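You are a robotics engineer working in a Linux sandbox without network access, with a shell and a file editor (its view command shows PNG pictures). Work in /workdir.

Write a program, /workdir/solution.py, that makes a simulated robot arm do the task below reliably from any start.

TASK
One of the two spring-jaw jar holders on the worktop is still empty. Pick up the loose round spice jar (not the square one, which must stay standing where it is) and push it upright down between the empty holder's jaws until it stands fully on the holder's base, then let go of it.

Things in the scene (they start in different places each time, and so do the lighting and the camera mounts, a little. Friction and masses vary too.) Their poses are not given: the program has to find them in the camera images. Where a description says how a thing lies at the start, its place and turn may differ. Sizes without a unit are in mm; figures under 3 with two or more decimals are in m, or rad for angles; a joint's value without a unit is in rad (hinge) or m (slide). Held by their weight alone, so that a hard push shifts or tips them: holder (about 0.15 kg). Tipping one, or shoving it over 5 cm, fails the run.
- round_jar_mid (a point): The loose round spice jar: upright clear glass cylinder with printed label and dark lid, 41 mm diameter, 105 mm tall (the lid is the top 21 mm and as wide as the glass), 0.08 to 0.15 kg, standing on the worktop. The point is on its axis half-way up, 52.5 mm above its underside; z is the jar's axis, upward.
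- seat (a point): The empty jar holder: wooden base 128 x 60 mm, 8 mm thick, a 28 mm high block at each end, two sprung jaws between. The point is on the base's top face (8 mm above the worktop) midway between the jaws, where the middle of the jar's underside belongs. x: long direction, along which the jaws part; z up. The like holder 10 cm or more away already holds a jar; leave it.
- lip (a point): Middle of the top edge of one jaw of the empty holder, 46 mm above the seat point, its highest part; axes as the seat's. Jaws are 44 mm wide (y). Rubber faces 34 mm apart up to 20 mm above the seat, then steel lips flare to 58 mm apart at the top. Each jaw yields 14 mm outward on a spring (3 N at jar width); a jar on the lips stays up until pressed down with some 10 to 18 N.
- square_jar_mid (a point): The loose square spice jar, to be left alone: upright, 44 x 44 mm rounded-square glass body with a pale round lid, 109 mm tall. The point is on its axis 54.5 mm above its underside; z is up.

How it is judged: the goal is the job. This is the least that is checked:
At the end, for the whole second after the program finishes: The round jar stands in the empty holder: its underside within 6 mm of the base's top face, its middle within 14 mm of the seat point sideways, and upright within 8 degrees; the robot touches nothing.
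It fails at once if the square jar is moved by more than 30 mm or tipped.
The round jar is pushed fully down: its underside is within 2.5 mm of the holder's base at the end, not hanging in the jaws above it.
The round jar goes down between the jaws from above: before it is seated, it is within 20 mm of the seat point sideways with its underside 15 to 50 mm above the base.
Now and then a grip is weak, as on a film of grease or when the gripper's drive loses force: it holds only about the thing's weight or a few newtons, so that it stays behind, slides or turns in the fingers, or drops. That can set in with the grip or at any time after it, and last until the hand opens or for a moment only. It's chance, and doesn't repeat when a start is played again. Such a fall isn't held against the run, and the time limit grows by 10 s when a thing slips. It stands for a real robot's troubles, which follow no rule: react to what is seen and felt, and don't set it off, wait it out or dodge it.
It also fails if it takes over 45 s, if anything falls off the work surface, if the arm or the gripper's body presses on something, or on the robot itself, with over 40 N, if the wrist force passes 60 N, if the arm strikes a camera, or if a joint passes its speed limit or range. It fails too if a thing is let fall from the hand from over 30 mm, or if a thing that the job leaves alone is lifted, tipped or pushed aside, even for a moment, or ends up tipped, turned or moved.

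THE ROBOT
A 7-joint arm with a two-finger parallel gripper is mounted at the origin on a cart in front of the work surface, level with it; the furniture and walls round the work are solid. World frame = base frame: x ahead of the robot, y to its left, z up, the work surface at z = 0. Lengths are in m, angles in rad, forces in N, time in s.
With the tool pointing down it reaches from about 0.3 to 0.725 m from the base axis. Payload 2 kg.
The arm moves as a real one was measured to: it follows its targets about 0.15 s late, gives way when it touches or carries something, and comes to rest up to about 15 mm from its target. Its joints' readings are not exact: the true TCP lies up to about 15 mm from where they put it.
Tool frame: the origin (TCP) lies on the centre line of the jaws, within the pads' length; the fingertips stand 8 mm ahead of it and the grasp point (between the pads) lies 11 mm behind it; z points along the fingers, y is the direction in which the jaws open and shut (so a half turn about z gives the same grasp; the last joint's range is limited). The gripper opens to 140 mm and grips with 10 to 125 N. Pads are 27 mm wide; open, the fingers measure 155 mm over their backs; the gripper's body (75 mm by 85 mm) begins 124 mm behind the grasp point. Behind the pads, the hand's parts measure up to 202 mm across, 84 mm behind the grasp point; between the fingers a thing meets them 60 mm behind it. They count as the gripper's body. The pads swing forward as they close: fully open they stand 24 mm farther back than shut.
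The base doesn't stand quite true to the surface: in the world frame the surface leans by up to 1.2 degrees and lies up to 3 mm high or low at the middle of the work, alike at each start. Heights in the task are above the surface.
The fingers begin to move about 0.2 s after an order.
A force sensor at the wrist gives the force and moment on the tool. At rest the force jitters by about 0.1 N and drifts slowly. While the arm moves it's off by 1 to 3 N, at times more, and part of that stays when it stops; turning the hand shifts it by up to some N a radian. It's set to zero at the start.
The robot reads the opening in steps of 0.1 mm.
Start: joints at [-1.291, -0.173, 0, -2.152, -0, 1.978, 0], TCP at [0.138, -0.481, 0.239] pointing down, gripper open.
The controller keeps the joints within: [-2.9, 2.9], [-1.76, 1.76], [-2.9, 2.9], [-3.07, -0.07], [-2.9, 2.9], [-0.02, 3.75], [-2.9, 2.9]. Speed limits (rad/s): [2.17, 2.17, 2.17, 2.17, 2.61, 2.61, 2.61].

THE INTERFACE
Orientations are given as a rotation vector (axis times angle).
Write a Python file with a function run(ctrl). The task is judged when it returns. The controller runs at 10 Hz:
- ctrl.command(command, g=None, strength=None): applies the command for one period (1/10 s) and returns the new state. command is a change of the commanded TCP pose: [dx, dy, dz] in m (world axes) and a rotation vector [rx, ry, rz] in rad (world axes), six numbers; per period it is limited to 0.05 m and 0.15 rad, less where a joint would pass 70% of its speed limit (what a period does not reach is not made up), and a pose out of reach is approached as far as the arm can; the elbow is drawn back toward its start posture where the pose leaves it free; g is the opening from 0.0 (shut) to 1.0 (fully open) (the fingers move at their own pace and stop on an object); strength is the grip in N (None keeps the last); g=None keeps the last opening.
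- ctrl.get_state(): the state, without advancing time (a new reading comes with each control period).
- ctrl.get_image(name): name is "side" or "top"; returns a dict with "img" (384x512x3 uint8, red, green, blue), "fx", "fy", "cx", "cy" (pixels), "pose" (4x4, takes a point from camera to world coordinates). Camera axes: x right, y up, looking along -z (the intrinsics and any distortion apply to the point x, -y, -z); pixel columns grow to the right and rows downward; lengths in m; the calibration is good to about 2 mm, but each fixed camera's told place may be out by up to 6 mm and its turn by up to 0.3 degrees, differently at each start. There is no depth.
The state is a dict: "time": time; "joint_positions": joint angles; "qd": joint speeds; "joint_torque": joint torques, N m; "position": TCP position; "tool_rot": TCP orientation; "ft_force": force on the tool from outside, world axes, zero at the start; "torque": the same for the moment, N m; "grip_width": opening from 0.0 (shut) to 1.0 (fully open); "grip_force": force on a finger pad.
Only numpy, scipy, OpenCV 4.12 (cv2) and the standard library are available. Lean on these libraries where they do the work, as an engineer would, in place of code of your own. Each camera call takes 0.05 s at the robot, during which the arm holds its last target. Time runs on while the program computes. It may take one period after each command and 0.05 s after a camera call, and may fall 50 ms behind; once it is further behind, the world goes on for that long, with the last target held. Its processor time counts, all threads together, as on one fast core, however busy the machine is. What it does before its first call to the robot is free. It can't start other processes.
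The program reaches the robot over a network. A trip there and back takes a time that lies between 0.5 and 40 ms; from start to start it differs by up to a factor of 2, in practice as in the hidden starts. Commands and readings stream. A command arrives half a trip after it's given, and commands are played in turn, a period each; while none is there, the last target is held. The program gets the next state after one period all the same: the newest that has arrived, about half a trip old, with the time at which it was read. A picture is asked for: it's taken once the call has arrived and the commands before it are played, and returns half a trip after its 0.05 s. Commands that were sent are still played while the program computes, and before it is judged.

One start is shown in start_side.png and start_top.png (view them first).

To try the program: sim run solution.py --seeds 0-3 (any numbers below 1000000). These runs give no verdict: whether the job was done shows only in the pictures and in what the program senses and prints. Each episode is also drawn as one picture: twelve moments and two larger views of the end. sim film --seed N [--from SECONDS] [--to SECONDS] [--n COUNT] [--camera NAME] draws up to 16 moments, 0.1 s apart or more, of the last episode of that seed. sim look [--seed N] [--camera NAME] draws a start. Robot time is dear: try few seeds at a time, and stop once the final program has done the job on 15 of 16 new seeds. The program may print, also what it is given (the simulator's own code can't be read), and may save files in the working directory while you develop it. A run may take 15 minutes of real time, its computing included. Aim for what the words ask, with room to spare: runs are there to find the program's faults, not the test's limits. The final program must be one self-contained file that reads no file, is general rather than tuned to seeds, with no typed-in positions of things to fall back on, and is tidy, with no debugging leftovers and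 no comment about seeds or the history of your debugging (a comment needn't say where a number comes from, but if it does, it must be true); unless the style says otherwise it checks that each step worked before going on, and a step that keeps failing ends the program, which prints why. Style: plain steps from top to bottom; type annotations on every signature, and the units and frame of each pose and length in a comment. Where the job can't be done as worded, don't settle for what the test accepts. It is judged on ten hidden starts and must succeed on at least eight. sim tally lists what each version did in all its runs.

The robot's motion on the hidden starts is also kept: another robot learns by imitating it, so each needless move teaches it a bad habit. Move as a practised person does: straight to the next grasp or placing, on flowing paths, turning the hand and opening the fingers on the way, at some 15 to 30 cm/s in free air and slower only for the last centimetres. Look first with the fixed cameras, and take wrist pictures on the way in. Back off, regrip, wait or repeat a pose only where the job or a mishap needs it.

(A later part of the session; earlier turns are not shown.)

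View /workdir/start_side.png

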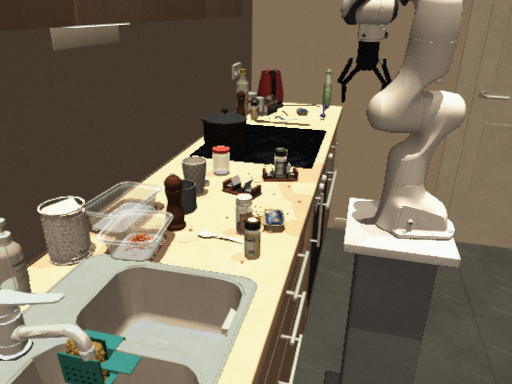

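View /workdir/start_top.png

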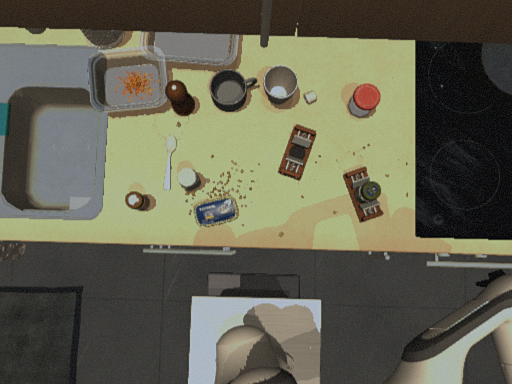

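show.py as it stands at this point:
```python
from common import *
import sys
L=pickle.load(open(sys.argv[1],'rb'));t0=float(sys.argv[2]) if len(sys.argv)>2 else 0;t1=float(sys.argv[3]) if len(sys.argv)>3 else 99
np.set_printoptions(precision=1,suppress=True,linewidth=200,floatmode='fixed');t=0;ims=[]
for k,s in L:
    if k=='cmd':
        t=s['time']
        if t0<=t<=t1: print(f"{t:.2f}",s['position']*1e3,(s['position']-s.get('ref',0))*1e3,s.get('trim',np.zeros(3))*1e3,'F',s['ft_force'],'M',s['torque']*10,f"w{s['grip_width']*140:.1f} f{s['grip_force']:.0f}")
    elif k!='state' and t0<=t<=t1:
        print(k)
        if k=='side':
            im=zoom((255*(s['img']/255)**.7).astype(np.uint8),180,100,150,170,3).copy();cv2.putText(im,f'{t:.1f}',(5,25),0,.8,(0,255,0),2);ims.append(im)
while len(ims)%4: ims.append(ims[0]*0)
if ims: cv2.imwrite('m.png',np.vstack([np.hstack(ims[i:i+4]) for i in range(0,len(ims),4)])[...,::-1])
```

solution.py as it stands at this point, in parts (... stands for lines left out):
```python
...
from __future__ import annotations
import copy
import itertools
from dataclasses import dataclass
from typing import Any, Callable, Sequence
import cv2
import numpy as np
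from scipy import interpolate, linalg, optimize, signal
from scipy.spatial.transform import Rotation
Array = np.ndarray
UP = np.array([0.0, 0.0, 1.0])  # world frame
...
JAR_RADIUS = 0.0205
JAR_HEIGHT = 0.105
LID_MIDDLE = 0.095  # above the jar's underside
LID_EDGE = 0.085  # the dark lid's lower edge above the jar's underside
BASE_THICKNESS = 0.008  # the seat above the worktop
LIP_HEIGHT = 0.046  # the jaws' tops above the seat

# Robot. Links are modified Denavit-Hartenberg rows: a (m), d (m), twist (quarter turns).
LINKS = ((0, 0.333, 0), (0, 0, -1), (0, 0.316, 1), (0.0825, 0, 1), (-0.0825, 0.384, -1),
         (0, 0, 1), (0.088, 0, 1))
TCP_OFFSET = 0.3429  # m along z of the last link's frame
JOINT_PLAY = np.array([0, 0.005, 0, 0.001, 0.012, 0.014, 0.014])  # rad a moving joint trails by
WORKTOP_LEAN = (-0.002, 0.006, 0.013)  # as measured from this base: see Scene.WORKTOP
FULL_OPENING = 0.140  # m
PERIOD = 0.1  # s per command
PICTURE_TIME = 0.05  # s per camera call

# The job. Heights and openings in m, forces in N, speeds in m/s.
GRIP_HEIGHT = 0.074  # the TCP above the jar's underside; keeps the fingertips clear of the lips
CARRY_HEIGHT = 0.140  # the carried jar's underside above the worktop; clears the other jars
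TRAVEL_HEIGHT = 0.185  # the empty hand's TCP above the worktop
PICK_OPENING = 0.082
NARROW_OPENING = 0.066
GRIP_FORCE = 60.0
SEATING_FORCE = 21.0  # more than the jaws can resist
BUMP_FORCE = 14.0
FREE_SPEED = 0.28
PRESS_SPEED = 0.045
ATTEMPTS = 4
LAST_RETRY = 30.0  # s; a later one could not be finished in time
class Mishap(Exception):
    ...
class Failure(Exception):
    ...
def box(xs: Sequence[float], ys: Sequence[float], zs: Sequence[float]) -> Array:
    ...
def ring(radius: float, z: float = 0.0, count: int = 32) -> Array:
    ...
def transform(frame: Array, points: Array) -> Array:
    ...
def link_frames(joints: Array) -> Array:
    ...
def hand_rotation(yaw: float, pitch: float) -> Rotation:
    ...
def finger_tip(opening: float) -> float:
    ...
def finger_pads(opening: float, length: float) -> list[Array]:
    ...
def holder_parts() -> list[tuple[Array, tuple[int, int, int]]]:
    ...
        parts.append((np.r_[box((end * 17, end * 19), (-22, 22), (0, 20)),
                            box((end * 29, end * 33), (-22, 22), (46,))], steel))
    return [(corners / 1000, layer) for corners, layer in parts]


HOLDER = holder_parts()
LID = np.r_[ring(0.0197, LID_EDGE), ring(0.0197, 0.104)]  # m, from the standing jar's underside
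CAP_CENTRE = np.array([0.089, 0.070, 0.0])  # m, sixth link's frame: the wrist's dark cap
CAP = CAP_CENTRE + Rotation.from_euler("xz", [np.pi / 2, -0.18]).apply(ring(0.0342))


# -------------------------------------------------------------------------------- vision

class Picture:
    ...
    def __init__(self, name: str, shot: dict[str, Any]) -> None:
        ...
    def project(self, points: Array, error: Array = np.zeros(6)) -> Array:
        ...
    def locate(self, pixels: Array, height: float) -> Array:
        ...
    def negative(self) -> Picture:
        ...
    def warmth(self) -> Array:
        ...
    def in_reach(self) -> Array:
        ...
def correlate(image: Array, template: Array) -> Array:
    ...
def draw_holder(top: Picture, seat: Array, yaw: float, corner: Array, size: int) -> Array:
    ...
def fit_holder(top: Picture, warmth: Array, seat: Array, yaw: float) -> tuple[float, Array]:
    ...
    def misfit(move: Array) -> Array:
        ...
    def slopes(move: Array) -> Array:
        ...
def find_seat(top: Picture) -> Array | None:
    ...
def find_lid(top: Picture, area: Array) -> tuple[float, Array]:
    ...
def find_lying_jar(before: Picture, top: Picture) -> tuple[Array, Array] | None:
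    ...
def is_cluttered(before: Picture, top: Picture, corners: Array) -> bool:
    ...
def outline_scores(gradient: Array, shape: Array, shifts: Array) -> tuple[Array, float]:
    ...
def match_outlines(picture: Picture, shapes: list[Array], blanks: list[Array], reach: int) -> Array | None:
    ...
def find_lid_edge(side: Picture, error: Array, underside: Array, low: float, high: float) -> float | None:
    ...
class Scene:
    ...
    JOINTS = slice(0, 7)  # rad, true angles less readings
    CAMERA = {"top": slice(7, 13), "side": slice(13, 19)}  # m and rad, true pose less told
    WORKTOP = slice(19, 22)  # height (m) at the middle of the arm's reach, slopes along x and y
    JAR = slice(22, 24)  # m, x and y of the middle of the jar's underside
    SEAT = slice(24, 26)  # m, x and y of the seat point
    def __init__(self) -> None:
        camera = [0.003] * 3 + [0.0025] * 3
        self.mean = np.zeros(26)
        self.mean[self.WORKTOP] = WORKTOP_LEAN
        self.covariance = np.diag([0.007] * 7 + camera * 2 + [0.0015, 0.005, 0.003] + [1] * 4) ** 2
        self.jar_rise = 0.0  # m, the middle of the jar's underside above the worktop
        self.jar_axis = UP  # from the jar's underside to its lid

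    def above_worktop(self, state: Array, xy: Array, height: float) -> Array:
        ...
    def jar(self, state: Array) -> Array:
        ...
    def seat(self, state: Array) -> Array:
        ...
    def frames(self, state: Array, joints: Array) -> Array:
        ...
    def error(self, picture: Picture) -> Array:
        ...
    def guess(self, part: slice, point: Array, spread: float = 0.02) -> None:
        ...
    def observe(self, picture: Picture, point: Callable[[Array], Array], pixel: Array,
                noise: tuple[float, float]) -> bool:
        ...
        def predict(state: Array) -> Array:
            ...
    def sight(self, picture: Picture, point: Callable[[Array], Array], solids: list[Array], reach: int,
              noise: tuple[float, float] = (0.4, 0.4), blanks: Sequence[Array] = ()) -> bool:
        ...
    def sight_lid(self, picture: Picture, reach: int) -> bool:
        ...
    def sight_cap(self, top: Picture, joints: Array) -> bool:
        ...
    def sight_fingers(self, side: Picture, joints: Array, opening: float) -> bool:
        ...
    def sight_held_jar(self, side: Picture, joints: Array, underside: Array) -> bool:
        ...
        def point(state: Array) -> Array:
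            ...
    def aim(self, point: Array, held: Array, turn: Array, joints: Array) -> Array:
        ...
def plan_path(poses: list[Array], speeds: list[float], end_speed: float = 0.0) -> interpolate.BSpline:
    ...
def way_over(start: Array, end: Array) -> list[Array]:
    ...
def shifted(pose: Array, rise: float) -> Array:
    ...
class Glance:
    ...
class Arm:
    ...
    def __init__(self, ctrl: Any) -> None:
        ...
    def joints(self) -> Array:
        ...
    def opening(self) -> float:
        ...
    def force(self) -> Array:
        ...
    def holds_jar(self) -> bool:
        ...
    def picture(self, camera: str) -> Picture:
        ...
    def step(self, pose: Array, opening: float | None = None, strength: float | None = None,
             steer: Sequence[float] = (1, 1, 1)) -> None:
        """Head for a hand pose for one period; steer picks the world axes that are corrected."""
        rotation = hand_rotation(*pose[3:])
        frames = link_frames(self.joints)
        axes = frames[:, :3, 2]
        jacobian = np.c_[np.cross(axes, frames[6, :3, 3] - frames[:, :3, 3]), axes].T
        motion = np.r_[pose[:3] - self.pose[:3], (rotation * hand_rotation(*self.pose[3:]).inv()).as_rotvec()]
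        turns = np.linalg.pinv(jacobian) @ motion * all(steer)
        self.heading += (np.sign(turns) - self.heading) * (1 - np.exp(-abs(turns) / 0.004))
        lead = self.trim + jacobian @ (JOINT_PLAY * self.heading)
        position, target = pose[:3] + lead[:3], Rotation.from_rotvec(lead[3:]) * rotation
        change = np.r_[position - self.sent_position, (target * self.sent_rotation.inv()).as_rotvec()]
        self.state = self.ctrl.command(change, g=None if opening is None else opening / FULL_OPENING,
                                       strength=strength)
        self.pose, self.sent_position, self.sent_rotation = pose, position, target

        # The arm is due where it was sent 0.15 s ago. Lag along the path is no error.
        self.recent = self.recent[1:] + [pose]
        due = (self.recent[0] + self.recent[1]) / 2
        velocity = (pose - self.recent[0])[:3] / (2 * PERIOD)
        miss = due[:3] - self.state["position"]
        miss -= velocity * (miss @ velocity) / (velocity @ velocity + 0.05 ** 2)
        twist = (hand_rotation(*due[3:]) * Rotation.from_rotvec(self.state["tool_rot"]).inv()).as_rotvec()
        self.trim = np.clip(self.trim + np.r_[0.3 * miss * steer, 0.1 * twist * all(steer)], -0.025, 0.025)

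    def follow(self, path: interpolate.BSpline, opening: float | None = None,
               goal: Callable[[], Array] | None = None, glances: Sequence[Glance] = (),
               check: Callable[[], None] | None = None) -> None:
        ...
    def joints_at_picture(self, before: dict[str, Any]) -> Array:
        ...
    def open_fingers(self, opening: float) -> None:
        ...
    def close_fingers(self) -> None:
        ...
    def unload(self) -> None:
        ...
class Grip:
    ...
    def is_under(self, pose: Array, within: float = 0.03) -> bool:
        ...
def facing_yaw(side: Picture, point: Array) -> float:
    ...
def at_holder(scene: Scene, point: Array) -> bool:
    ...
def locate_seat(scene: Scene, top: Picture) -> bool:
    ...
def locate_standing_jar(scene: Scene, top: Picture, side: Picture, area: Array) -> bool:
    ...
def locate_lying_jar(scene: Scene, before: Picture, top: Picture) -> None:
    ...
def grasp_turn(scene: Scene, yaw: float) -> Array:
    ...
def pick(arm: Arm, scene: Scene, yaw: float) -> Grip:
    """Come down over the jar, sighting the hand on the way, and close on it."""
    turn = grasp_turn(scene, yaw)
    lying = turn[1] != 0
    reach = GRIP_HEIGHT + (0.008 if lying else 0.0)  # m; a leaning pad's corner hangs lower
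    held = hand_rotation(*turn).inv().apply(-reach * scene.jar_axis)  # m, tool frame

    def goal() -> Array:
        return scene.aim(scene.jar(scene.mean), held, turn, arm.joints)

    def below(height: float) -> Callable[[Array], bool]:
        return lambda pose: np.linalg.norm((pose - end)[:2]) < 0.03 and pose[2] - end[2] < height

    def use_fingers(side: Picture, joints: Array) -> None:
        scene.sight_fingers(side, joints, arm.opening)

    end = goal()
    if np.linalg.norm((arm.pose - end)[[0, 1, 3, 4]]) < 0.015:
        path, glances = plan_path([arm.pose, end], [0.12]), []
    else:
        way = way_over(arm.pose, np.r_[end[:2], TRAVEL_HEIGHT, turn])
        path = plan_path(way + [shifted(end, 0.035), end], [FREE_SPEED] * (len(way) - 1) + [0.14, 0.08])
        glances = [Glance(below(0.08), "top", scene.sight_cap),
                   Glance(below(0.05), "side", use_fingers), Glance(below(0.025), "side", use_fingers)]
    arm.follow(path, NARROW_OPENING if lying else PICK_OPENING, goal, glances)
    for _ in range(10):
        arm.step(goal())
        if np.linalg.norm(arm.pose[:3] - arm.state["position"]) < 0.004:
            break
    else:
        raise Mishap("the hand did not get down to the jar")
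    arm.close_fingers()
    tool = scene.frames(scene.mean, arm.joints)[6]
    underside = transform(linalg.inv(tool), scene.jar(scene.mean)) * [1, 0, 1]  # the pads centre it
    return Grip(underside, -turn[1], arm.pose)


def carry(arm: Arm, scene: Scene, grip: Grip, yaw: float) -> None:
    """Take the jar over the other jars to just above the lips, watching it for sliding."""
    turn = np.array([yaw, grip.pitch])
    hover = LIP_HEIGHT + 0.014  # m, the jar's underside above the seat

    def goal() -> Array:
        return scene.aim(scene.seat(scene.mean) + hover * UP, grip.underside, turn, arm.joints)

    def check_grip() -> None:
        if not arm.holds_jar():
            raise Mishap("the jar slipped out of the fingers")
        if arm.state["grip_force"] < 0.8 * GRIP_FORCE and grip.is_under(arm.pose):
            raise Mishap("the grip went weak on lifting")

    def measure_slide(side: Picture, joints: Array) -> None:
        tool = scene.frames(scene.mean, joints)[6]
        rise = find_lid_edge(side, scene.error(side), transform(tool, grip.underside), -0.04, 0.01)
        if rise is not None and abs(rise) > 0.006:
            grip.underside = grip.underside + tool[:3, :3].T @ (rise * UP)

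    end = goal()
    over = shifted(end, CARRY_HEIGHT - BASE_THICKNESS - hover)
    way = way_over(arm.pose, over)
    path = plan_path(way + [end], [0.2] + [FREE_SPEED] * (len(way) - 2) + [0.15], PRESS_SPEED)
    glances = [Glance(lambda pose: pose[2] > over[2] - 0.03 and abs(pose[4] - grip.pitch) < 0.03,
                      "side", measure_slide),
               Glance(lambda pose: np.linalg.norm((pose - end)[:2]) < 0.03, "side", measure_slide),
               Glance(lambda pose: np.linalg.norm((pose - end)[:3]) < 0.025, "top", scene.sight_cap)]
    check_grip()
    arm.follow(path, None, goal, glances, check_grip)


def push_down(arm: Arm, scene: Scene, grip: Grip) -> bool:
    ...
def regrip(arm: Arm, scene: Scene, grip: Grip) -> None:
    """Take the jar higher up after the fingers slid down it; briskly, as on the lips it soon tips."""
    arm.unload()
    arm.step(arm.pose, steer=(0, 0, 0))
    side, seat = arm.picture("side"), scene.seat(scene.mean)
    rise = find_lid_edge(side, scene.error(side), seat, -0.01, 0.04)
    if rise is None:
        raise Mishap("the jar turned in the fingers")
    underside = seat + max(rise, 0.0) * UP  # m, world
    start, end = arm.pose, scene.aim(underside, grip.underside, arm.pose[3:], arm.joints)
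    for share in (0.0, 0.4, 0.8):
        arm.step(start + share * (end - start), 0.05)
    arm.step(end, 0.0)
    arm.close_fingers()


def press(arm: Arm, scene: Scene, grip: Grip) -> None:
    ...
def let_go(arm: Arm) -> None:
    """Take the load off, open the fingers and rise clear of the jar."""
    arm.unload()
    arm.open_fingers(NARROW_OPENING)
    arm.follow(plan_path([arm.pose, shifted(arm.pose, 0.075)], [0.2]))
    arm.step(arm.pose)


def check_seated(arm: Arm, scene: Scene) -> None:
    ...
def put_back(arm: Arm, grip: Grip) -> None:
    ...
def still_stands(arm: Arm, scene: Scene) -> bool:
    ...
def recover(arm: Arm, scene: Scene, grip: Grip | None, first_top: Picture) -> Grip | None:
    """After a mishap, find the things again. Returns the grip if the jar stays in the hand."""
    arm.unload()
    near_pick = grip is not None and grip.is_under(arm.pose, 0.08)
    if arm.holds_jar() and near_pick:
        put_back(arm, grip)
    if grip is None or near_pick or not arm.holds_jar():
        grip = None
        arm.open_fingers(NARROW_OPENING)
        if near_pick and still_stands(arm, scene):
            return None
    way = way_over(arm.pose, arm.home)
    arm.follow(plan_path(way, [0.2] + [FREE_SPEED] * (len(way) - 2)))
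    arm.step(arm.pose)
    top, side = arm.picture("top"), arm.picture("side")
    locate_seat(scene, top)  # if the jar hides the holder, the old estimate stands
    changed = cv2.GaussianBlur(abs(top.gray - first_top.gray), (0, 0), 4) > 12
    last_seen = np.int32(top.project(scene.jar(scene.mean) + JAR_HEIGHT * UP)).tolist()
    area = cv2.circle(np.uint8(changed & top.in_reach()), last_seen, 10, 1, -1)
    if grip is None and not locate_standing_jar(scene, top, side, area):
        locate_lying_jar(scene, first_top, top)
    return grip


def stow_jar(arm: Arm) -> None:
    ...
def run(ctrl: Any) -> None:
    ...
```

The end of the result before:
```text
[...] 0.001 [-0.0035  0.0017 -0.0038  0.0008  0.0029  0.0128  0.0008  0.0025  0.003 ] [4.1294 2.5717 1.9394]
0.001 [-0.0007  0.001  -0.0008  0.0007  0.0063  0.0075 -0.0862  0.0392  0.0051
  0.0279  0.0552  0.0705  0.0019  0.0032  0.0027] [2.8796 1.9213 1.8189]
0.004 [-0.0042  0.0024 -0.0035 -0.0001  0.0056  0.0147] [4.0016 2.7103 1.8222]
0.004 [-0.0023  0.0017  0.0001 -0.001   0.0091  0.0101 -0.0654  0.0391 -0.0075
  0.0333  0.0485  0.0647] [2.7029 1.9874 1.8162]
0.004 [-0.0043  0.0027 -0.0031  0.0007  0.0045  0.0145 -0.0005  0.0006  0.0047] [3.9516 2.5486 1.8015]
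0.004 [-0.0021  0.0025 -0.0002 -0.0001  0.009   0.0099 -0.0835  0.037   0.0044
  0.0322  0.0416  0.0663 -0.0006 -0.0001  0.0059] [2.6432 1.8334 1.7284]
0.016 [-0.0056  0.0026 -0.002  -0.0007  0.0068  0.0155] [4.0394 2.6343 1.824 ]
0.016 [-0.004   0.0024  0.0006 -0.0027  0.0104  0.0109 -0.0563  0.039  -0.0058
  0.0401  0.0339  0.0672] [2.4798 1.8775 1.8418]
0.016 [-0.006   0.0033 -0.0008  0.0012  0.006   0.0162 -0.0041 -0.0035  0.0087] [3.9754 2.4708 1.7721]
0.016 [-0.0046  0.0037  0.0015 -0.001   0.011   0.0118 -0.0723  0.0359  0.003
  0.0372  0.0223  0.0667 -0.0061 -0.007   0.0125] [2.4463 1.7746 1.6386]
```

```bash
cd /workdir; python3 - <<'E'
s=open('solution.py').read()
def rep(a,b):
    global s
    assert s.count(a)==1,(s.count(a),a); s=s.replace(a,b)
rep("""JOINT_PLAY = np.array([0, 0.005, 0, 0.001, 0.012, 0.014, 0.014])  # rad a moving joint trails by
WORKTOP_LEAN = (-0.002, 0.006, 0.013)  # as measured from this base: see Scene.WORKTOP
""","""JOINT_PLAY = np.array([0, 0.002, 0, 0, 0.009, 0.010, 0.010])  # rad by which friction holds a joint back
JOINT_LAG = np.array([-0.04, 0.035, -0.01, 0.03, 0.045, 0.06, 0.06])  # s, beyond the arm's common lag
# The robot's calibration, fitted to pictures and contacts. Each run refines it: see Scene.
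JOINT_OFFSETS = (0.001, 0.002, 0.003, -0.008, 0.017, -0.007, 0.0)  # rad
WORKTOP_LEAN = (-0.001, 0.007, 0.0126)  # m, m/m, m/m
""")
rep("""        self.mean[self.WORKTOP] = WORKTOP_LEAN
        self.covariance = np.diag([0.007] * 7""","""        self.mean[self.JOINTS], self.mean[self.WORKTOP] = JOINT_OFFSETS, WORKTOP_LEAN
        self.covariance = np.diag([0.006] * 7""")
rep("[0.089, 0.070, 0.0]","[0.0885, 0.071, 0.0]")
rep("(JOINT_PLAY * self.heading)","(JOINT_PLAY * self.heading + JOINT_LAG * turns / PERIOD)")
rep("""    def measure_slide(side: Picture, joints: Array) -> None:""","""    def use_jar(side: Picture, joints: Array) -> None:""")
s=s.replace("measure_slide","use_jar")
rep("""            grip.underside = grip.underside + tool[:3, :3].T @ (rise * UP)
""","""            grip.underside = grip.underside + tool[:3, :3].T @ (rise * UP)
        if rise is not None:
            scene.sight_held_jar(side, joints, grip.underside)
""")
rep("""    arm.unload()
    near_pick = grip is not None and grip.is_under(arm.pose, 0.08)
""","""    near_pick = grip is not None and grip.is_under(arm.pose, 0.08)
    if near_pick or np.linalg.norm(arm.force) > 6:
        arm.unload()
""")
rep("NARROW_OPENING = 0.066\n","NARROW_OPENING = 0.072\n")
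rep("""        path, glances = plan_path([arm.pose, end], [0.12]), []
    else:""","""        arm.follow(plan_path([arm.pose, end], [0.12]), None, goal)
    else:""")
rep("""    arm.follow(path, NARROW_OPENING if lying else PICK_OPENING, goal, glances)""","""        arm.follow(path, NARROW_OPENING if lying else PICK_OPENING, goal, glances)""")
open('solution.py','w').write(s)
E
mk(){ (cat solution.py shim.py inj.py; echo "MODE=lambda p:$1"; echo "AFTER=True") > dev.py; echo "== $1"; sim run dev.py --seeds $2 | grep -v -e printed; }
mk "('lift',.55,3)" 6,11,15,21
```

```text
== ('lift',.55,3)
seed 6: stopped at 11.37 s: the arm or the gripper's body pressed on something with over 40 N (arm wrist2 on wallcab_2_c0) (11.37 s, 0.3 s of it while the program computed)
  peaks (forces smoothed over 0.04 s; joint_speed as a share of its limit): {'wrist_N': 9.05, 'joint_speed': 0.29}
    At 5.5 s the jar slipped out of the fingers.
    top(0.3,-0.2) top(-0.5,-0.4) side(-0.2,0.2) top(0.2,0.5) side(0.0,0.1) side(0.0,0.1) side(-0.2,2.2) top(0.2,-0.5) top(-0.0,-0.2)
    LOG logs/22829103.pkl
seed 11: ran (10.82 s, 0.32 s of it while the program computed)
  peaks (forces smoothed over 0.04 s; joint_speed as a share of its limit): {'wrist_N': 5.31, 'joint_speed': 0.29}
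    At 5.5 s the jar slipped out of the fingers.
    Giving up: there is no room for the fingers beside the fallen jar.
    top(0.5,-0.2) top(-0.3,-0.2) side(-5.8,-1.5) top(0.2,0.6) side(-0.5,0.3) side(0.1,0.4) side(-0.5,3.3) top(0.1,-3.6) top(-0.3,-3.4)
    LOG logs/22840248.pkl
seed 15: ran (40.18 s, 0.69 s of it while the program computed)
  peaks (forces smoothed over 0.04 s; joint_speed as a share of its limit): {'wrist_N': 17.08, 'joint_speed': 0.66}
    At 5.5 s the jar slipped out of the fingers.
    At 14.1 s the hand did not get down to the jar.
    At 24.3 s the hand did not get down to the jar.
    At 34.3 s the hand did not get down to the jar.
    Giving up: no tries are left, and the hand did not get down to the jar.
    top(0.4,-0.2) top(-0.4,-0.6) side(1.1,0.6) top(-1.3,0.8) side(0.2,0.5) side(0.2,0.2) side(-0.6,3.8) top(0.8,0.1) top(0.3,0.4) side(1.3,0.9) side(0.9,0.8) top(-0.6,0.1) top(-0.9,0.4) side(0.2,0.4) side(0.4,1.2) top(-0.7,0.1) top(-1.1,0.3) side(-0.6,4.1) side(0.0,-0.7)
    LOG logs/22922930.pkl
seed 21: ran (28.91 s, 0.47 s of it while the program computed)
  peaks (forces smoothed over 0.04 s; joint_speed as a share of its limit): {'wrist_N': 28.44, 'joint_speed': 0.28}
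    At 4.8 s the grip went weak on lifting.
    At 9.6 s the jar stopped short of the base.
    At 16.8 s the jar stopped short of the base.
    At 24.2 s the jar stopped short of the base.
    Giving up: no tries are left, and the jar stopped short of the base.
    top(0.1,-0.1) top(0.3,-0.6) side(-3.0,2.8) top(-4.6,-4.1) side(6.5,0.1)REJ side(6.2,-0.1) side(-0.2,-0.6) side(0.2,2.4) side(0.8,1.8) top(2.4,-0.1) top(-0.2,-0.4) side(2.4,0.4) side(0.1,1.7) top(-0.3,-0.4) top(0.0,-0.9) side(0.0,0.4) side(0.0,1.6) top(-0.2,-0.2)
    LOG logs/22866102.pkl
seed 6 drawn, picture: /workdir/pics/film_27_6.png
seed 11 drawn, picture: /workdir/pics/film_27_11.png
seed 15 drawn, picture: /workdir/pics/film_27_15.png
seed 21 drawn, picture: /workdir/pics/film_27_21.png
4 run
```

View /workdir/pics/film_27_6.png

View /workdir/pics/film_27_21.png

View /workdir/pics/film_27_15.png

```bash
cd /workdir; python3 show.py logs/22922930.pkl 12.3 14.3 | cut -c1-140; python3 show.py logs/22866102.pkl 2.9 9.8 | cut -c1-140
```

View /workdir/m.png

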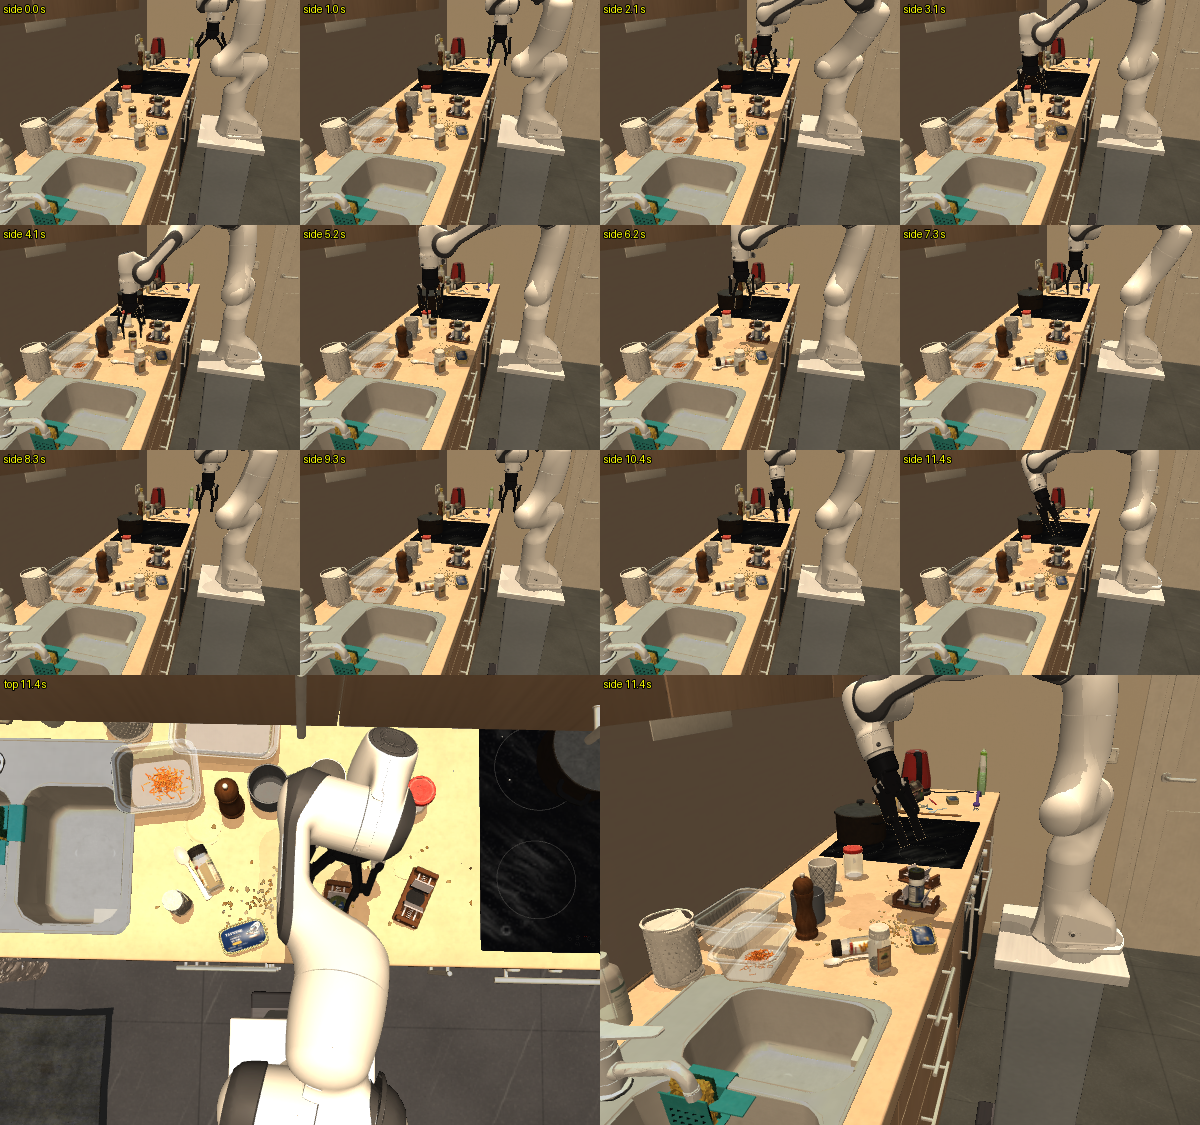

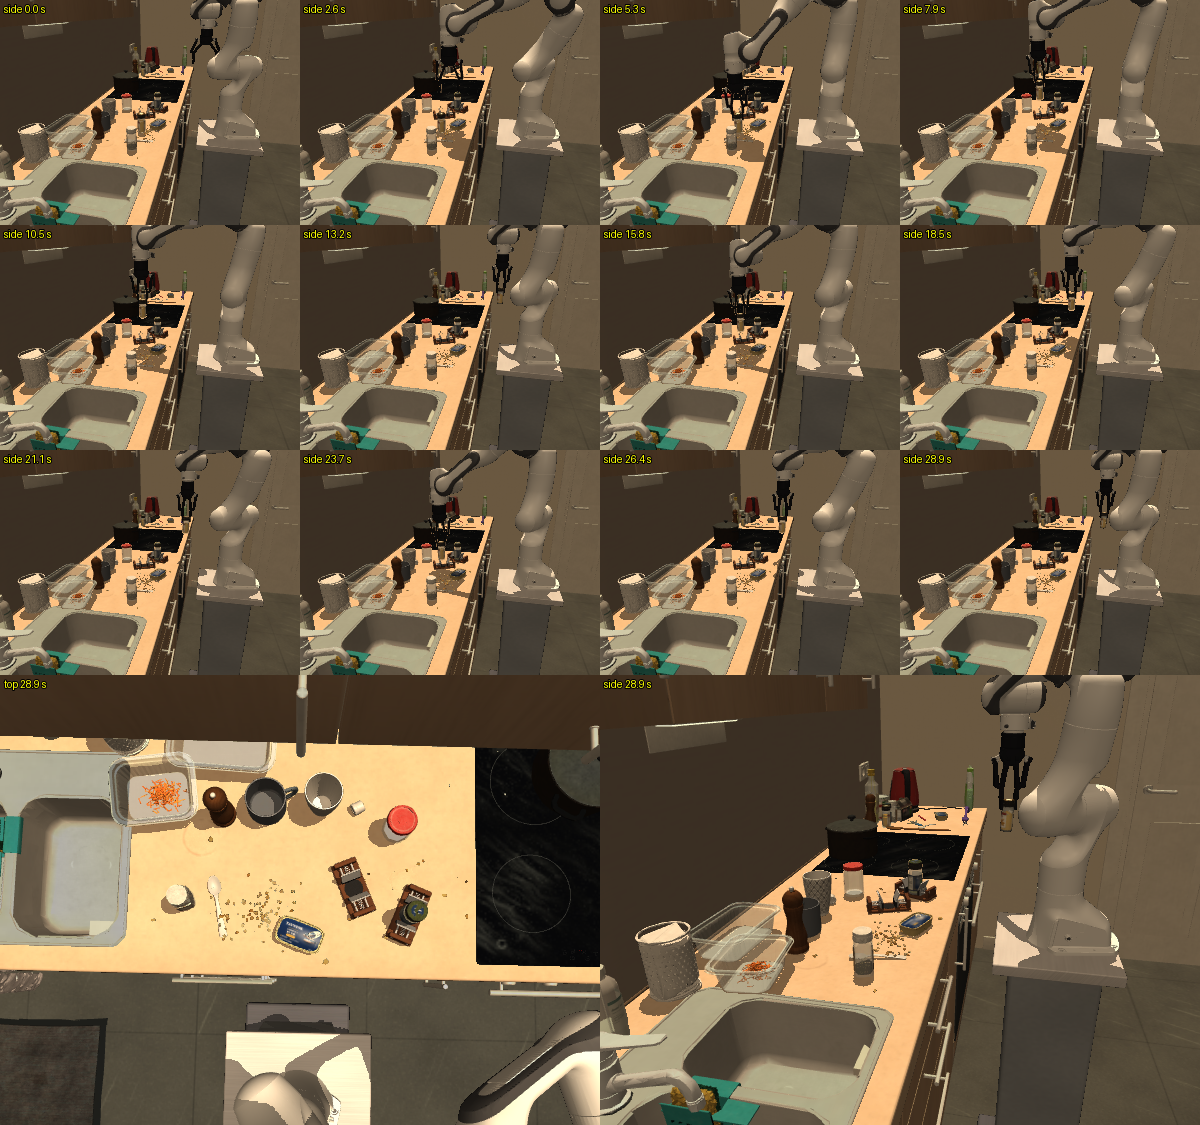

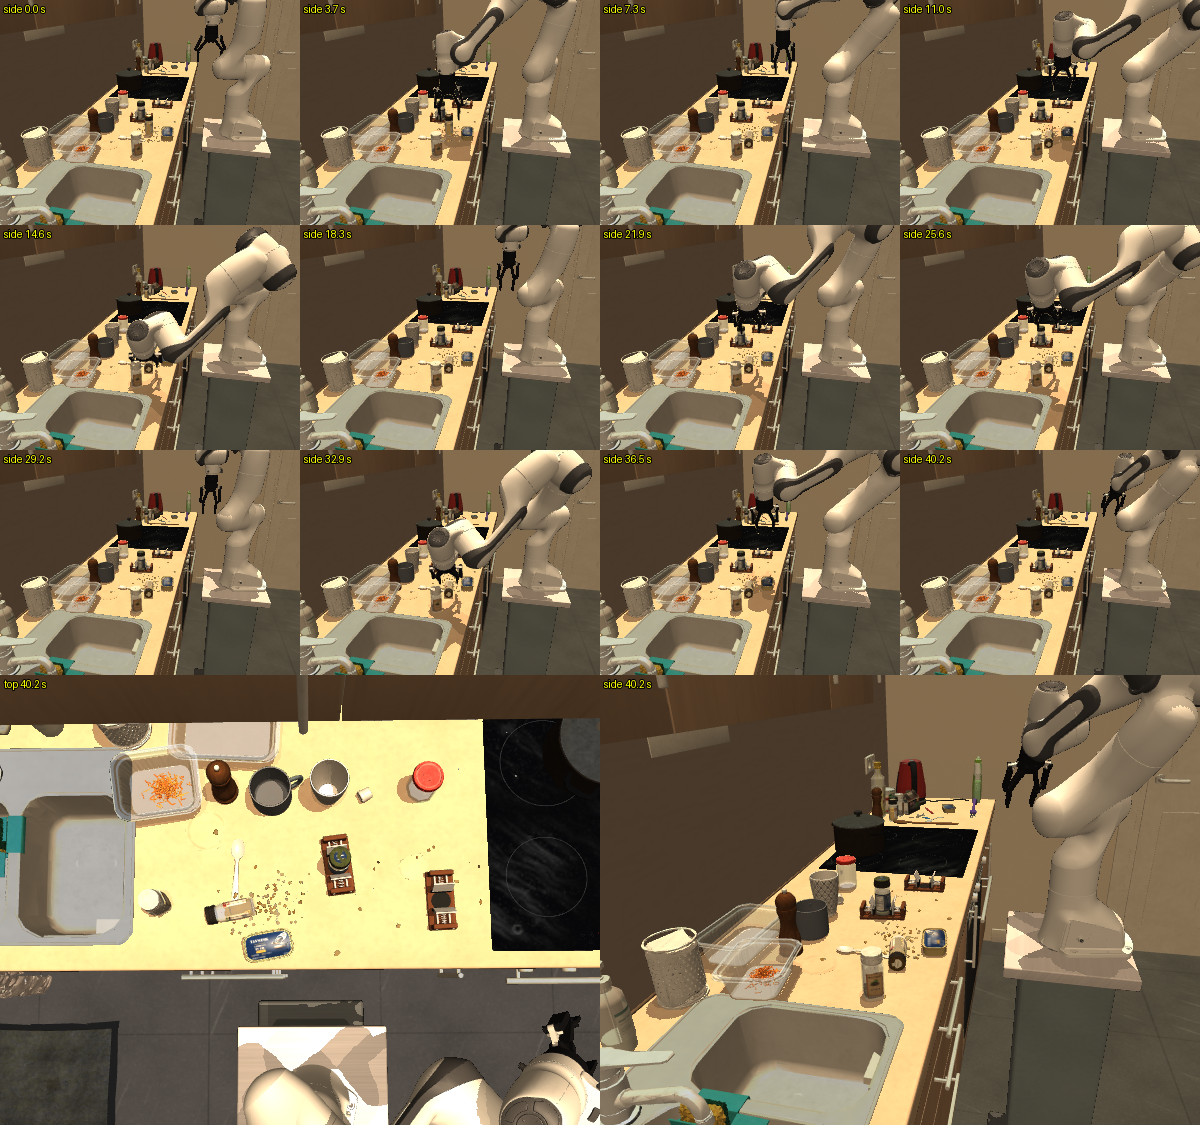

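```text
12.42 [398.9 194.5  96.3] [ -0.1 -11.8  17.3] [11.2  4.7  1.7] F [ 0.3 -1.1  0.5] M [15.7  1.6  0.5] w71.9 f0
12.52 [400.1 193.6  84.9] [  1.1 -13.0  22.8] [10.8  8.5  1.8] F [ 0.0 -1.0 -0.2] M [14.3  2.0  0.0] w71.9 f0
side
12.67 [401.2 197.2  67.5] [ 2.1 -9.6 15.3] [10.2 11.3  1.9] F [ 0.1  0.8 -0.9] M [15.9  2.3  0.1] w71.9 f0
12.77 [401.5 198.1  59.9] [ 1.2 -9.0 19.0] [ 9.4 13.9  1.8] F [0.2 0.0 0.2] M [13.6  1.8 -0.1] w71.9 f0
side
12.92 [402.3 202.2  48.0] [ 1.4 -5.1 14.6] [ 8.6 15.3  1.7] F [-0.0 -0.3 -0.5] M [15.0  1.8  0.2] w71.9 f0
13.02 [402.4 203.3  42.0] [ 0.7 -4.3 12.4] [ 8.0 16.4  1.0] F [ 0.3 -0.2  0.5] M [15.0  1.6  0.2] w71.9 f0
13.12 [402.2 203.4  37.1] [ 0.2 -4.4  7.5] [ 7.6 17.6 -0.5] F [-0.9 -0.2  0.4] M [15.2  1.9 -0.0] w71.9 f0
13.22 [403.3 203.0  35.0] [ 1.0 -5.0  5.1] [ 7.2 19.0 -2.1] F [-0.9 -1.3  7.2] M [ 4.3  0.7 -1.8] w71.9 f0
13.32 [405.0 203.7  35.0] [ 2.7 -4.3  5.0] [ 6.3 20.3 -3.6] F [-0.2 -1.8  6.0] M [ 5.4 -0.2 -0.9] w71.9 f0
13.42 [405.3 205.1  34.4] [ 3.1 -3.0  4.3] [ 5.4 21.2 -5.0] F [-0.3 -1.4  8.2] M [ 2.1 -1.0 -1.2] w71.9 f0
13.52 [405.7 206.3  33.9] [ 3.5 -1.7  3.8] [ 4.4 21.7 -6.1] F [-0.9 -1.8 10.3] M [-1.9 -1.6 -1.8] w71.9 f0
13.62 [406.1 207.2  33.5] [ 3.8 -0.8  3.4] [ 3.2 21.9 -7.2] F [-0.8 -2.4 12.1] M [-4.5 -2.5 -1.9] w71.9 f0
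13.72 [406.1 207.8  33.4] [ 3.8 -0.2  3.2] [ 2.1 22.0 -8.1] F [-0.1 -2.6 12.5] M [-6.1 -4.1 -1.2] w71.9 f0
13.82 [405.9 208.3  33.3] [3.7 0.2 3.1] [ 1.0 21.9 -9.1] F [ 0.2 -2.9 14.3] M [-7.8 -4.8 -1.1] w71.9 f0
13.92 [405.8 208.9  33.3] [3.6 0.9 3.1] [ -0.1  21.7 -10.1] F [-0.5 -2.6 14.9] M [-9.2 -5.2 -1.2] w71.9 f0
14.02 [405.7 209.5  33.4] [3.5 1.3 3.1] [ -1.1  21.2 -11.0] F [ 0.0 -3.1 15.5] M [-10.3  -5.7  -1.0] w71.9 f0
14.12 [405.3 209.6  33.5] [3.1 1.4 3.2] [ -2.1  20.8 -12.0] F [ 0.1 -3.1 16.1] M [-11.6  -6.1  -1.2] w71.9 f0
14.22 [404.8 209.1  33.6] [1.1 0.2 1.7] [ -2.1  20.8 -12.0] F [ 0.1 -3.5 17.0] M [-12.1  -6.4  -1.4] w71.9 f0
2.90 [442.3  63.2 179.1] [ -6.4 -21.3  19.5] [ 0.5 -0.7 -2.7] F [ 0.8  1.0 -0.4] M [ 2.3 -0.7 -0.1] w82.0 f0
3.00 [447.0  77.4 165.8] [-2.7 -9.1 27.5] [ 0.4 -0.1 -2.5] F [-0.5  1.8  0.2] M [2.0 0.1 0.0] w82.0 f0
top
3.16 [450.3  82.4 137.3] [ 0.2 -4.5 17.5] [ 0.2  1.0 -2.3] F [-0.0  0.5 -1.0] M [ 0.9 -0.3 -0.1] w82.0 f0
side
3.31 [451.1  82.2 116.0] [ 4.5 -0.8  8.0] [-0.5  1.9 -1.9] F [ 0.4 -0.9  0.1] M [ 0.3 -1.4 -0.2] w82.0 f0
3.41 [448.6  82.9 106.7] [ 3.3  1.2 12.7] [-0.9  2.2 -1.6] F [ 0.0  0.1 -0.0] M [ 0.5 -1.1 -0.1] w82.0 f0
side
3.56 [443.8  81.5  92.7] [-0.9  0.3  6.9] [-0.5  2.3 -1.2] F [ 0.1  0.3 -1.0] M [ 0.2 -0.4 -0.2] w82.0 f0
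3.66 [442.1  81.3  86.2] [-10.6  -1.8   5.2] [ 0.5  2.4 -0.4] F [-1.1 -0.8 -0.7] M [ 0.2  0.3 -0.1] w82.0 f0
3.76 [445.2  81.6  83.0] [-12.6  -2.4   2.9] [ 1.0  2.4 -0.1] F [-0.6  0.1  0.2] M [ 0.3 -0.4  0.1] w82.0 f0
3.86 [450.7  83.2  81.9] [-10.6  -1.6   1.0] [ 1.8  2.4 -0.5] F [-0.8 -0.0 -0.6] M [ 0.7 -0.1 -0.1] w82.0 f0
3.96 [456.0  84.5  82.0] [-5.4 -0.4  1.1] [ 2.8  2.4 -1.0] F [-0.2  1.0  0.6] M [ 0.8 -1.4 -0.0] w82.0 f0
4.06 [458.5  84.6  81.4] [-2.8 -0.1  0.4] [ 3.6  2.4 -1.1] F [-0.1  0.0  0.4] M [ 0.5 -1.3  0.0] w82.0 f0
4.16 [458.9  84.2  80.3] [-2.5 -0.5 -0.6] [ 4.4  2.6 -0.9] F [ 0.2 -0.3 -0.2] M [ 0.2 -0.8 -0.0] w82.0 f0
4.26 [459.2  84.2  79.9] [-2.2 -0.5 -1.0] [ 5.1  2.7 -0.6] F [0.1 0.1 0.2] M [ 0.3 -0.8  0.1] w82.0 f0
4.36 [459.8  84.6  80.2] [-1.6 -0.1 -0.8] [ 5.5  2.8 -0.4] F [-0.3  0.1  0.2] M [ 0.6  0.6 -0.2] w59.7 f0
4.46 [461.0  85.1  81.1] [-0.4  0.3  0.1] [ 5.6  2.7 -0.4] F [-1.5 -0.7  0.9] M [-0.4  3.3 -0.2] w39.3 f30
4.56 [461.9  85.5  81.5] [0.5 0.8 0.5] [ 5.5  2.4 -0.6] F [ 0.2  0.0 -0.7] M [ 0.4 -1.5  0.0] w37.8 f66
4.66 [462.2  85.5  81.5] [ 0.9  0.8 -3.1] [ 5.2  2.2 -0.7] F [ 0.1  1.1 -1.0] M [ 0.9 -2.4 -0.0] w37.8 f66
4.76 [462.7  85.6  82.0] [  1.3   0.8 -13.0] [ 4.8  1.9 -0.6] F [-0.4  0.1 -1.5] M [-0.0 -0.4  0.1] w39.6 f20
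4.86 [464.1  86.0  85.0] [ 2.1  0.8 -3.5] [ 4.8  1.9 -0.6] F [ 0.3  0.2 -1.0] M [ 0.1 -0.2 -0.1] w39.7 f19
4.96 [466.2  86.6  87.4] [4.8 1.9 6.4] [ 3.5  1.4 -0.2] F [ 0.8  0.4 -0.2] M [ 0.2 -2.4  0.1] w39.7 f19
5.06 [463.9  86.7  85.6] [2.6 2.0 4.6] [ 2.8  0.9 -0.3] F [ 0.1  0.9 -0.2] M [ 0.4 -0.8 -0.1] w39.7 f19
5.16 [461.0  86.4  82.8] [-0.4  1.7  1.8] [ 3.0  0.4 -0.8] F [ 0.2  0.5 -1.2] M [ 0.2 -0.5 -0.1] w39.7 f19
5.26 [460.0  86.0  81.9] [-1.4  1.3  0.9] [ 3.0  0.4 -0.8] F [-0.1  0.5 -0.9] M [ 0.0 -0.7 -0.1] w39.7 f19
5.36 [460.0  85.8  82.0] [-1.4  1.1  1.0] [ 3.0  0.4 -0.8] F [0.3 0.3 0.2] M [-0.2 -0.7  0.1] w42.4 f0
5.46 [460.1  85.8  82.1] [-1.3  1.0  1.1] [ 3.0  0.4 -0.8] F [0.2 0.2 0.4] M [-0.0 -0.6 -0.1] w42.4 f0
5.56 [460.1  86.0  82.2] [-1.3  1.3  1.2] [ 3.0  0.4 -0.8] F [-0.1 -0.0  0.1] M [-0.0 -0.5 -0.0] w42.6 f0
5.66 [460.1  86.2  82.3] [-1.3  1.5  1.3] [ 3.0  0.4 -0.8] F [0.4 0.6 0.5] M [ 0.0 -0.9 -0.0] w64.9 f0
side
5.81 [460.1  86.5  82.5] [-2.6  4.1  1.3] [ 3.3 -0.1 -1.3] F [0.1 0.2 0.2] M [ 0.1 -1.0 -0.1] w71.9 f0
5.91 [460.3  85.6  82.5] [-2.6  3.5  1.3] [ 3.8 -0.6 -1.7] F [-0.2  0.1  0.2] M [ 0.2 -0.8 -0.1] w71.9 f0
6.01 [460.6  83.5  82.5] [-2.3  1.4  1.2] [ 4.4 -1.0 -2.1] F [ 0.0 -0.1  0.1] M [ 0.1 -1.0 -0.0] w71.9 f0
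6.11 [460.7  81.9  82.1] [-2.2 -0.1  0.8] [ 5.1 -1.0 -2.4] F [-0.3  0.2  0.3] M [-0.1 -1.0  0.0] w71.9 f0
6.21 [460.5  81.3  81.6] [-2.4 -0.8  0.3] [ 5.8 -0.7 -2.4] F [-0.2  0.3  0.1] M [ 0.1 -1.0 -0.0] w71.9 f0
6.31 [460.3  81.2  81.2] [-2.6 -0.8 -0.1] [ 6.6 -0.5 -2.4] F [-0.3 -0.2 -0.5] M [ 0.1 -0.9 -0.0] w49.6 f0
6.41 [461.3  81.6  81.5] [-1.6 -0.5  0.3] [ 7.1 -0.3 -2.5] F [-0.1  0.7 -1.1] M [ 0.2 -1.3 -0.2] w39.2 f30
6.51 [461.5  81.6  81.6] [-1.4 -0.4  0.4] [ 7.5 -0.2 -2.6] F [-0.2 -0.1  0.9] M [-0.1  0.1  0.0] w37.9 f63
6.61 [461.5  81.7  81.6] [-1.4 -0.4 -3.2] [ 7.9 -0.1 -2.7] F [-0.3 -0.1  0.1] M [-0.3 -0.0 -0.0] w37.9 f63
6.71 [461.6  82.0  81.8] [ -1.3  -0.1 -13.5] [ 8.3 -0.1 -2.6] F [-0.4 -0.2 -0.8] M [ 0.1 -0.5  0.1] w37.9 f62
6.81 [464.7  82.9  84.4] [  1.8   0.8 -28.3] [ 7.8 -0.3 -2.4] F [-0.1  0.1 -2.3] M [ 0.1 -0.8  0.0] w37.9 f62
6.91 [469.2  83.4  95.2] [  6.3   1.3 -37.6] [ 5.9 -0.7 -2.2] F [ 0.7  0.9 -4.3] M [ 0.4 -1.0 -0.0] w37.9 f62
7.01 [472.0  82.6 115.4] [  9.2   0.6 -37.5] [ 3.2 -0.9 -2.1] F [ 1.0  1.6 -3.1] M [ 0.4 -1.4 -0.1] w37.9 f62
7.11 [471.8  81.1 140.0] [  9.3  -0.8 -33.1] [ 0.5 -0.6 -2.1] F [ 0.3  0.8 -2.2] M [ 0.2 -1.3 -0.1] w37.9 f62
7.21 [468.4  79.5 163.6] [  4.3   9.2 -38.1] [-1.2  0.1 -1.9] F [-0.0  2.4 -1.7] M [ 1.0 -0.7  0.1] w37.9 f62
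side
7.36 [462.4  72.5 199.7] [ -5.0  22.6 -13.4] [-0.6 -1.0 -2.9] F [ 0.4 -0.1  1.8] M [ 1.8  0.1 -0.3] w37.9 f62
7.46 [462.3  62.5 213.2] [-9.1 37.6 -5.7] [ 0.4 -1.5 -4.8] F [-0.2  2.7  1.1] M [3.2 0.6 0.0] w37.9 f62
7.56 [465.2  41.8 216.4] [-10.5  43.8  -4.6] [ 1.4 -1.4 -5.1] F [1.6 2.7 0.7] M [ 2.5 -0.2  0.1] w37.9 f62
7.66 [467.8  12.0 215.8] [-12.5  42.2  -5.3] [ 3.1 -1.1 -3.9] F [1.7 1.3 0.4] M [ 0.3  0.1 -0.0] w37.9 f62
7.76 [471.4 -18.2 214.8] [-13.2  39.4  -5.1] [ 5.1 -0.8 -2.0] F [-0.9 -0.8  0.2] M [-0.6  0.3 -0.1] w37.9 f62
7.86 [477.3 -45.4 214.3] [-10.9  37.3  -1.9] [ 6.7 -0.7 -0.2] F [ 0.7 -0.2  0.4] M [-0.5 -0.0 -0.0] w37.9 f62
7.96 [485.1 -70.2 213.8] [-7.5 41.6 10.9] [ 7.1 -1.0  1.0] F [ 0.0  1.4 -0.0] M [ 0.1 -0.1 -0.0] w37.9 f62
side
8.12 [ 496.9 -107.0  201.4] [ 3.6 12.6 13.6] [ 5.6 -1.1  1.1] F [ 0.3 -1.5 -2.3] M [-3.4 -1.2  0.1] w37.9 f62
8.22 [ 499.2 -118.5  188.4] [ 5.8  1.7 23.1] [ 3.8 -0.7  1.1] F [ 1.7 -0.9 -0.5] M [-1.5 -0.6 -0.3] w37.9 f62
top
8.37 [ 499.9 -123.4  162.9] [ 6.6 -2.7  9.8] [1.8 0.2 1.4] F [ 1.0 -1.2 -2.8] M [-0.5 -1.1  0.0] w37.9 f62
8.47 [ 497.9 -123.1  150.4] [ 4.6 -3.3  2.8] [0.4 1.0 2.1] F [ 0.1 -1.0 -2.2] M [ 0.1 -1.3 -0.1] w37.9 f62
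8.57 [ 494.9 -122.4  144.7] [ 1.4 -3.2 -1.1] [-0.0  1.8  2.1] F [ 0.5  0.5 -1.4] M [ 0.6 -0.3 -0.1] w37.9 f62
8.67 [ 493.4 -121.9  143.2] [-0.1 -2.8  1.4] [-0.0  2.5  2.1] F [-0.2 -0.2 -1.2] M [ 0.1 -0.8 -0.1] w37.9 f62
8.77 [ 492.9 -121.2  142.3] [-0.7 -2.1  4.6] [0.2 3.1 2.1] F [ 0.4 -0.0 -0.9] M [ 0.0 -1.2 -0.1] w37.9 f62
8.87 [ 492.0 -119.9  139.7] [-1.7 -0.8  6.3] [0.7 3.4 2.1] F [ 0.1  0.2 -1.0] M [-0.0 -1.0 -0.1] w37.9 f62
8.97 [ 490.8 -118.6  136.2] [-2.8  0.5  7.0] [1.5 3.2 2.1] F [ 0.1 -0.3 -1.0] M [ 0.3 -1.1 -0.0] w37.9 f62
9.07 [ 490.4 -117.7  133.2] [-3.4  1.3  7.3] [2.5 2.8 2.1] F [-2.6 -0.3  8.1] M [-0.2  7.5  0.4] w37.9 f63
9.17 [ 491.6 -117.9  133.4] [-2.2  1.0 12.0] [3.1 2.4 2.1] F [-0.3  0.6  4.6] M [1.7 2.4 0.1] w37.9 f63
9.27 [ 492.2 -118.1  133.2] [-1.6  0.8 16.2] [3.5 2.2 2.1] F [-1.0  0.8  8.9] M [3.5 5.0 0.2] w37.9 f63
9.37 [ 492.9 -118.3  132.9] [-0.9  0.6 20.4] [3.8 2.0 2.1] F [-2.2  1.1 12.7] M [4.8 7.6 0.2] w37.9 f64
9.47 [ 493.6 -118.4  132.7] [-0.2  0.5 24.7] [3.9 1.8 2.1] F [-2.6  1.0 17.5] M [ 7.2 10.3  0.4] w37.9 f64
9.57 [ 494.5 -118.1  132.5] [ 0.7  0.8 29.0] [3.7 1.6 2.1] F [-3.0  1.4 21.0] M [ 8.7 12.2  0.7] w37.9 f64
side
9.72 [ 495.7 -117.7  132.3] [ 1.6  0.9 14.3] [3.7 1.6 2.1] F [-3.8  1.6 24.1] M [10.1 13.8  0.7] w37.9 f65
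```

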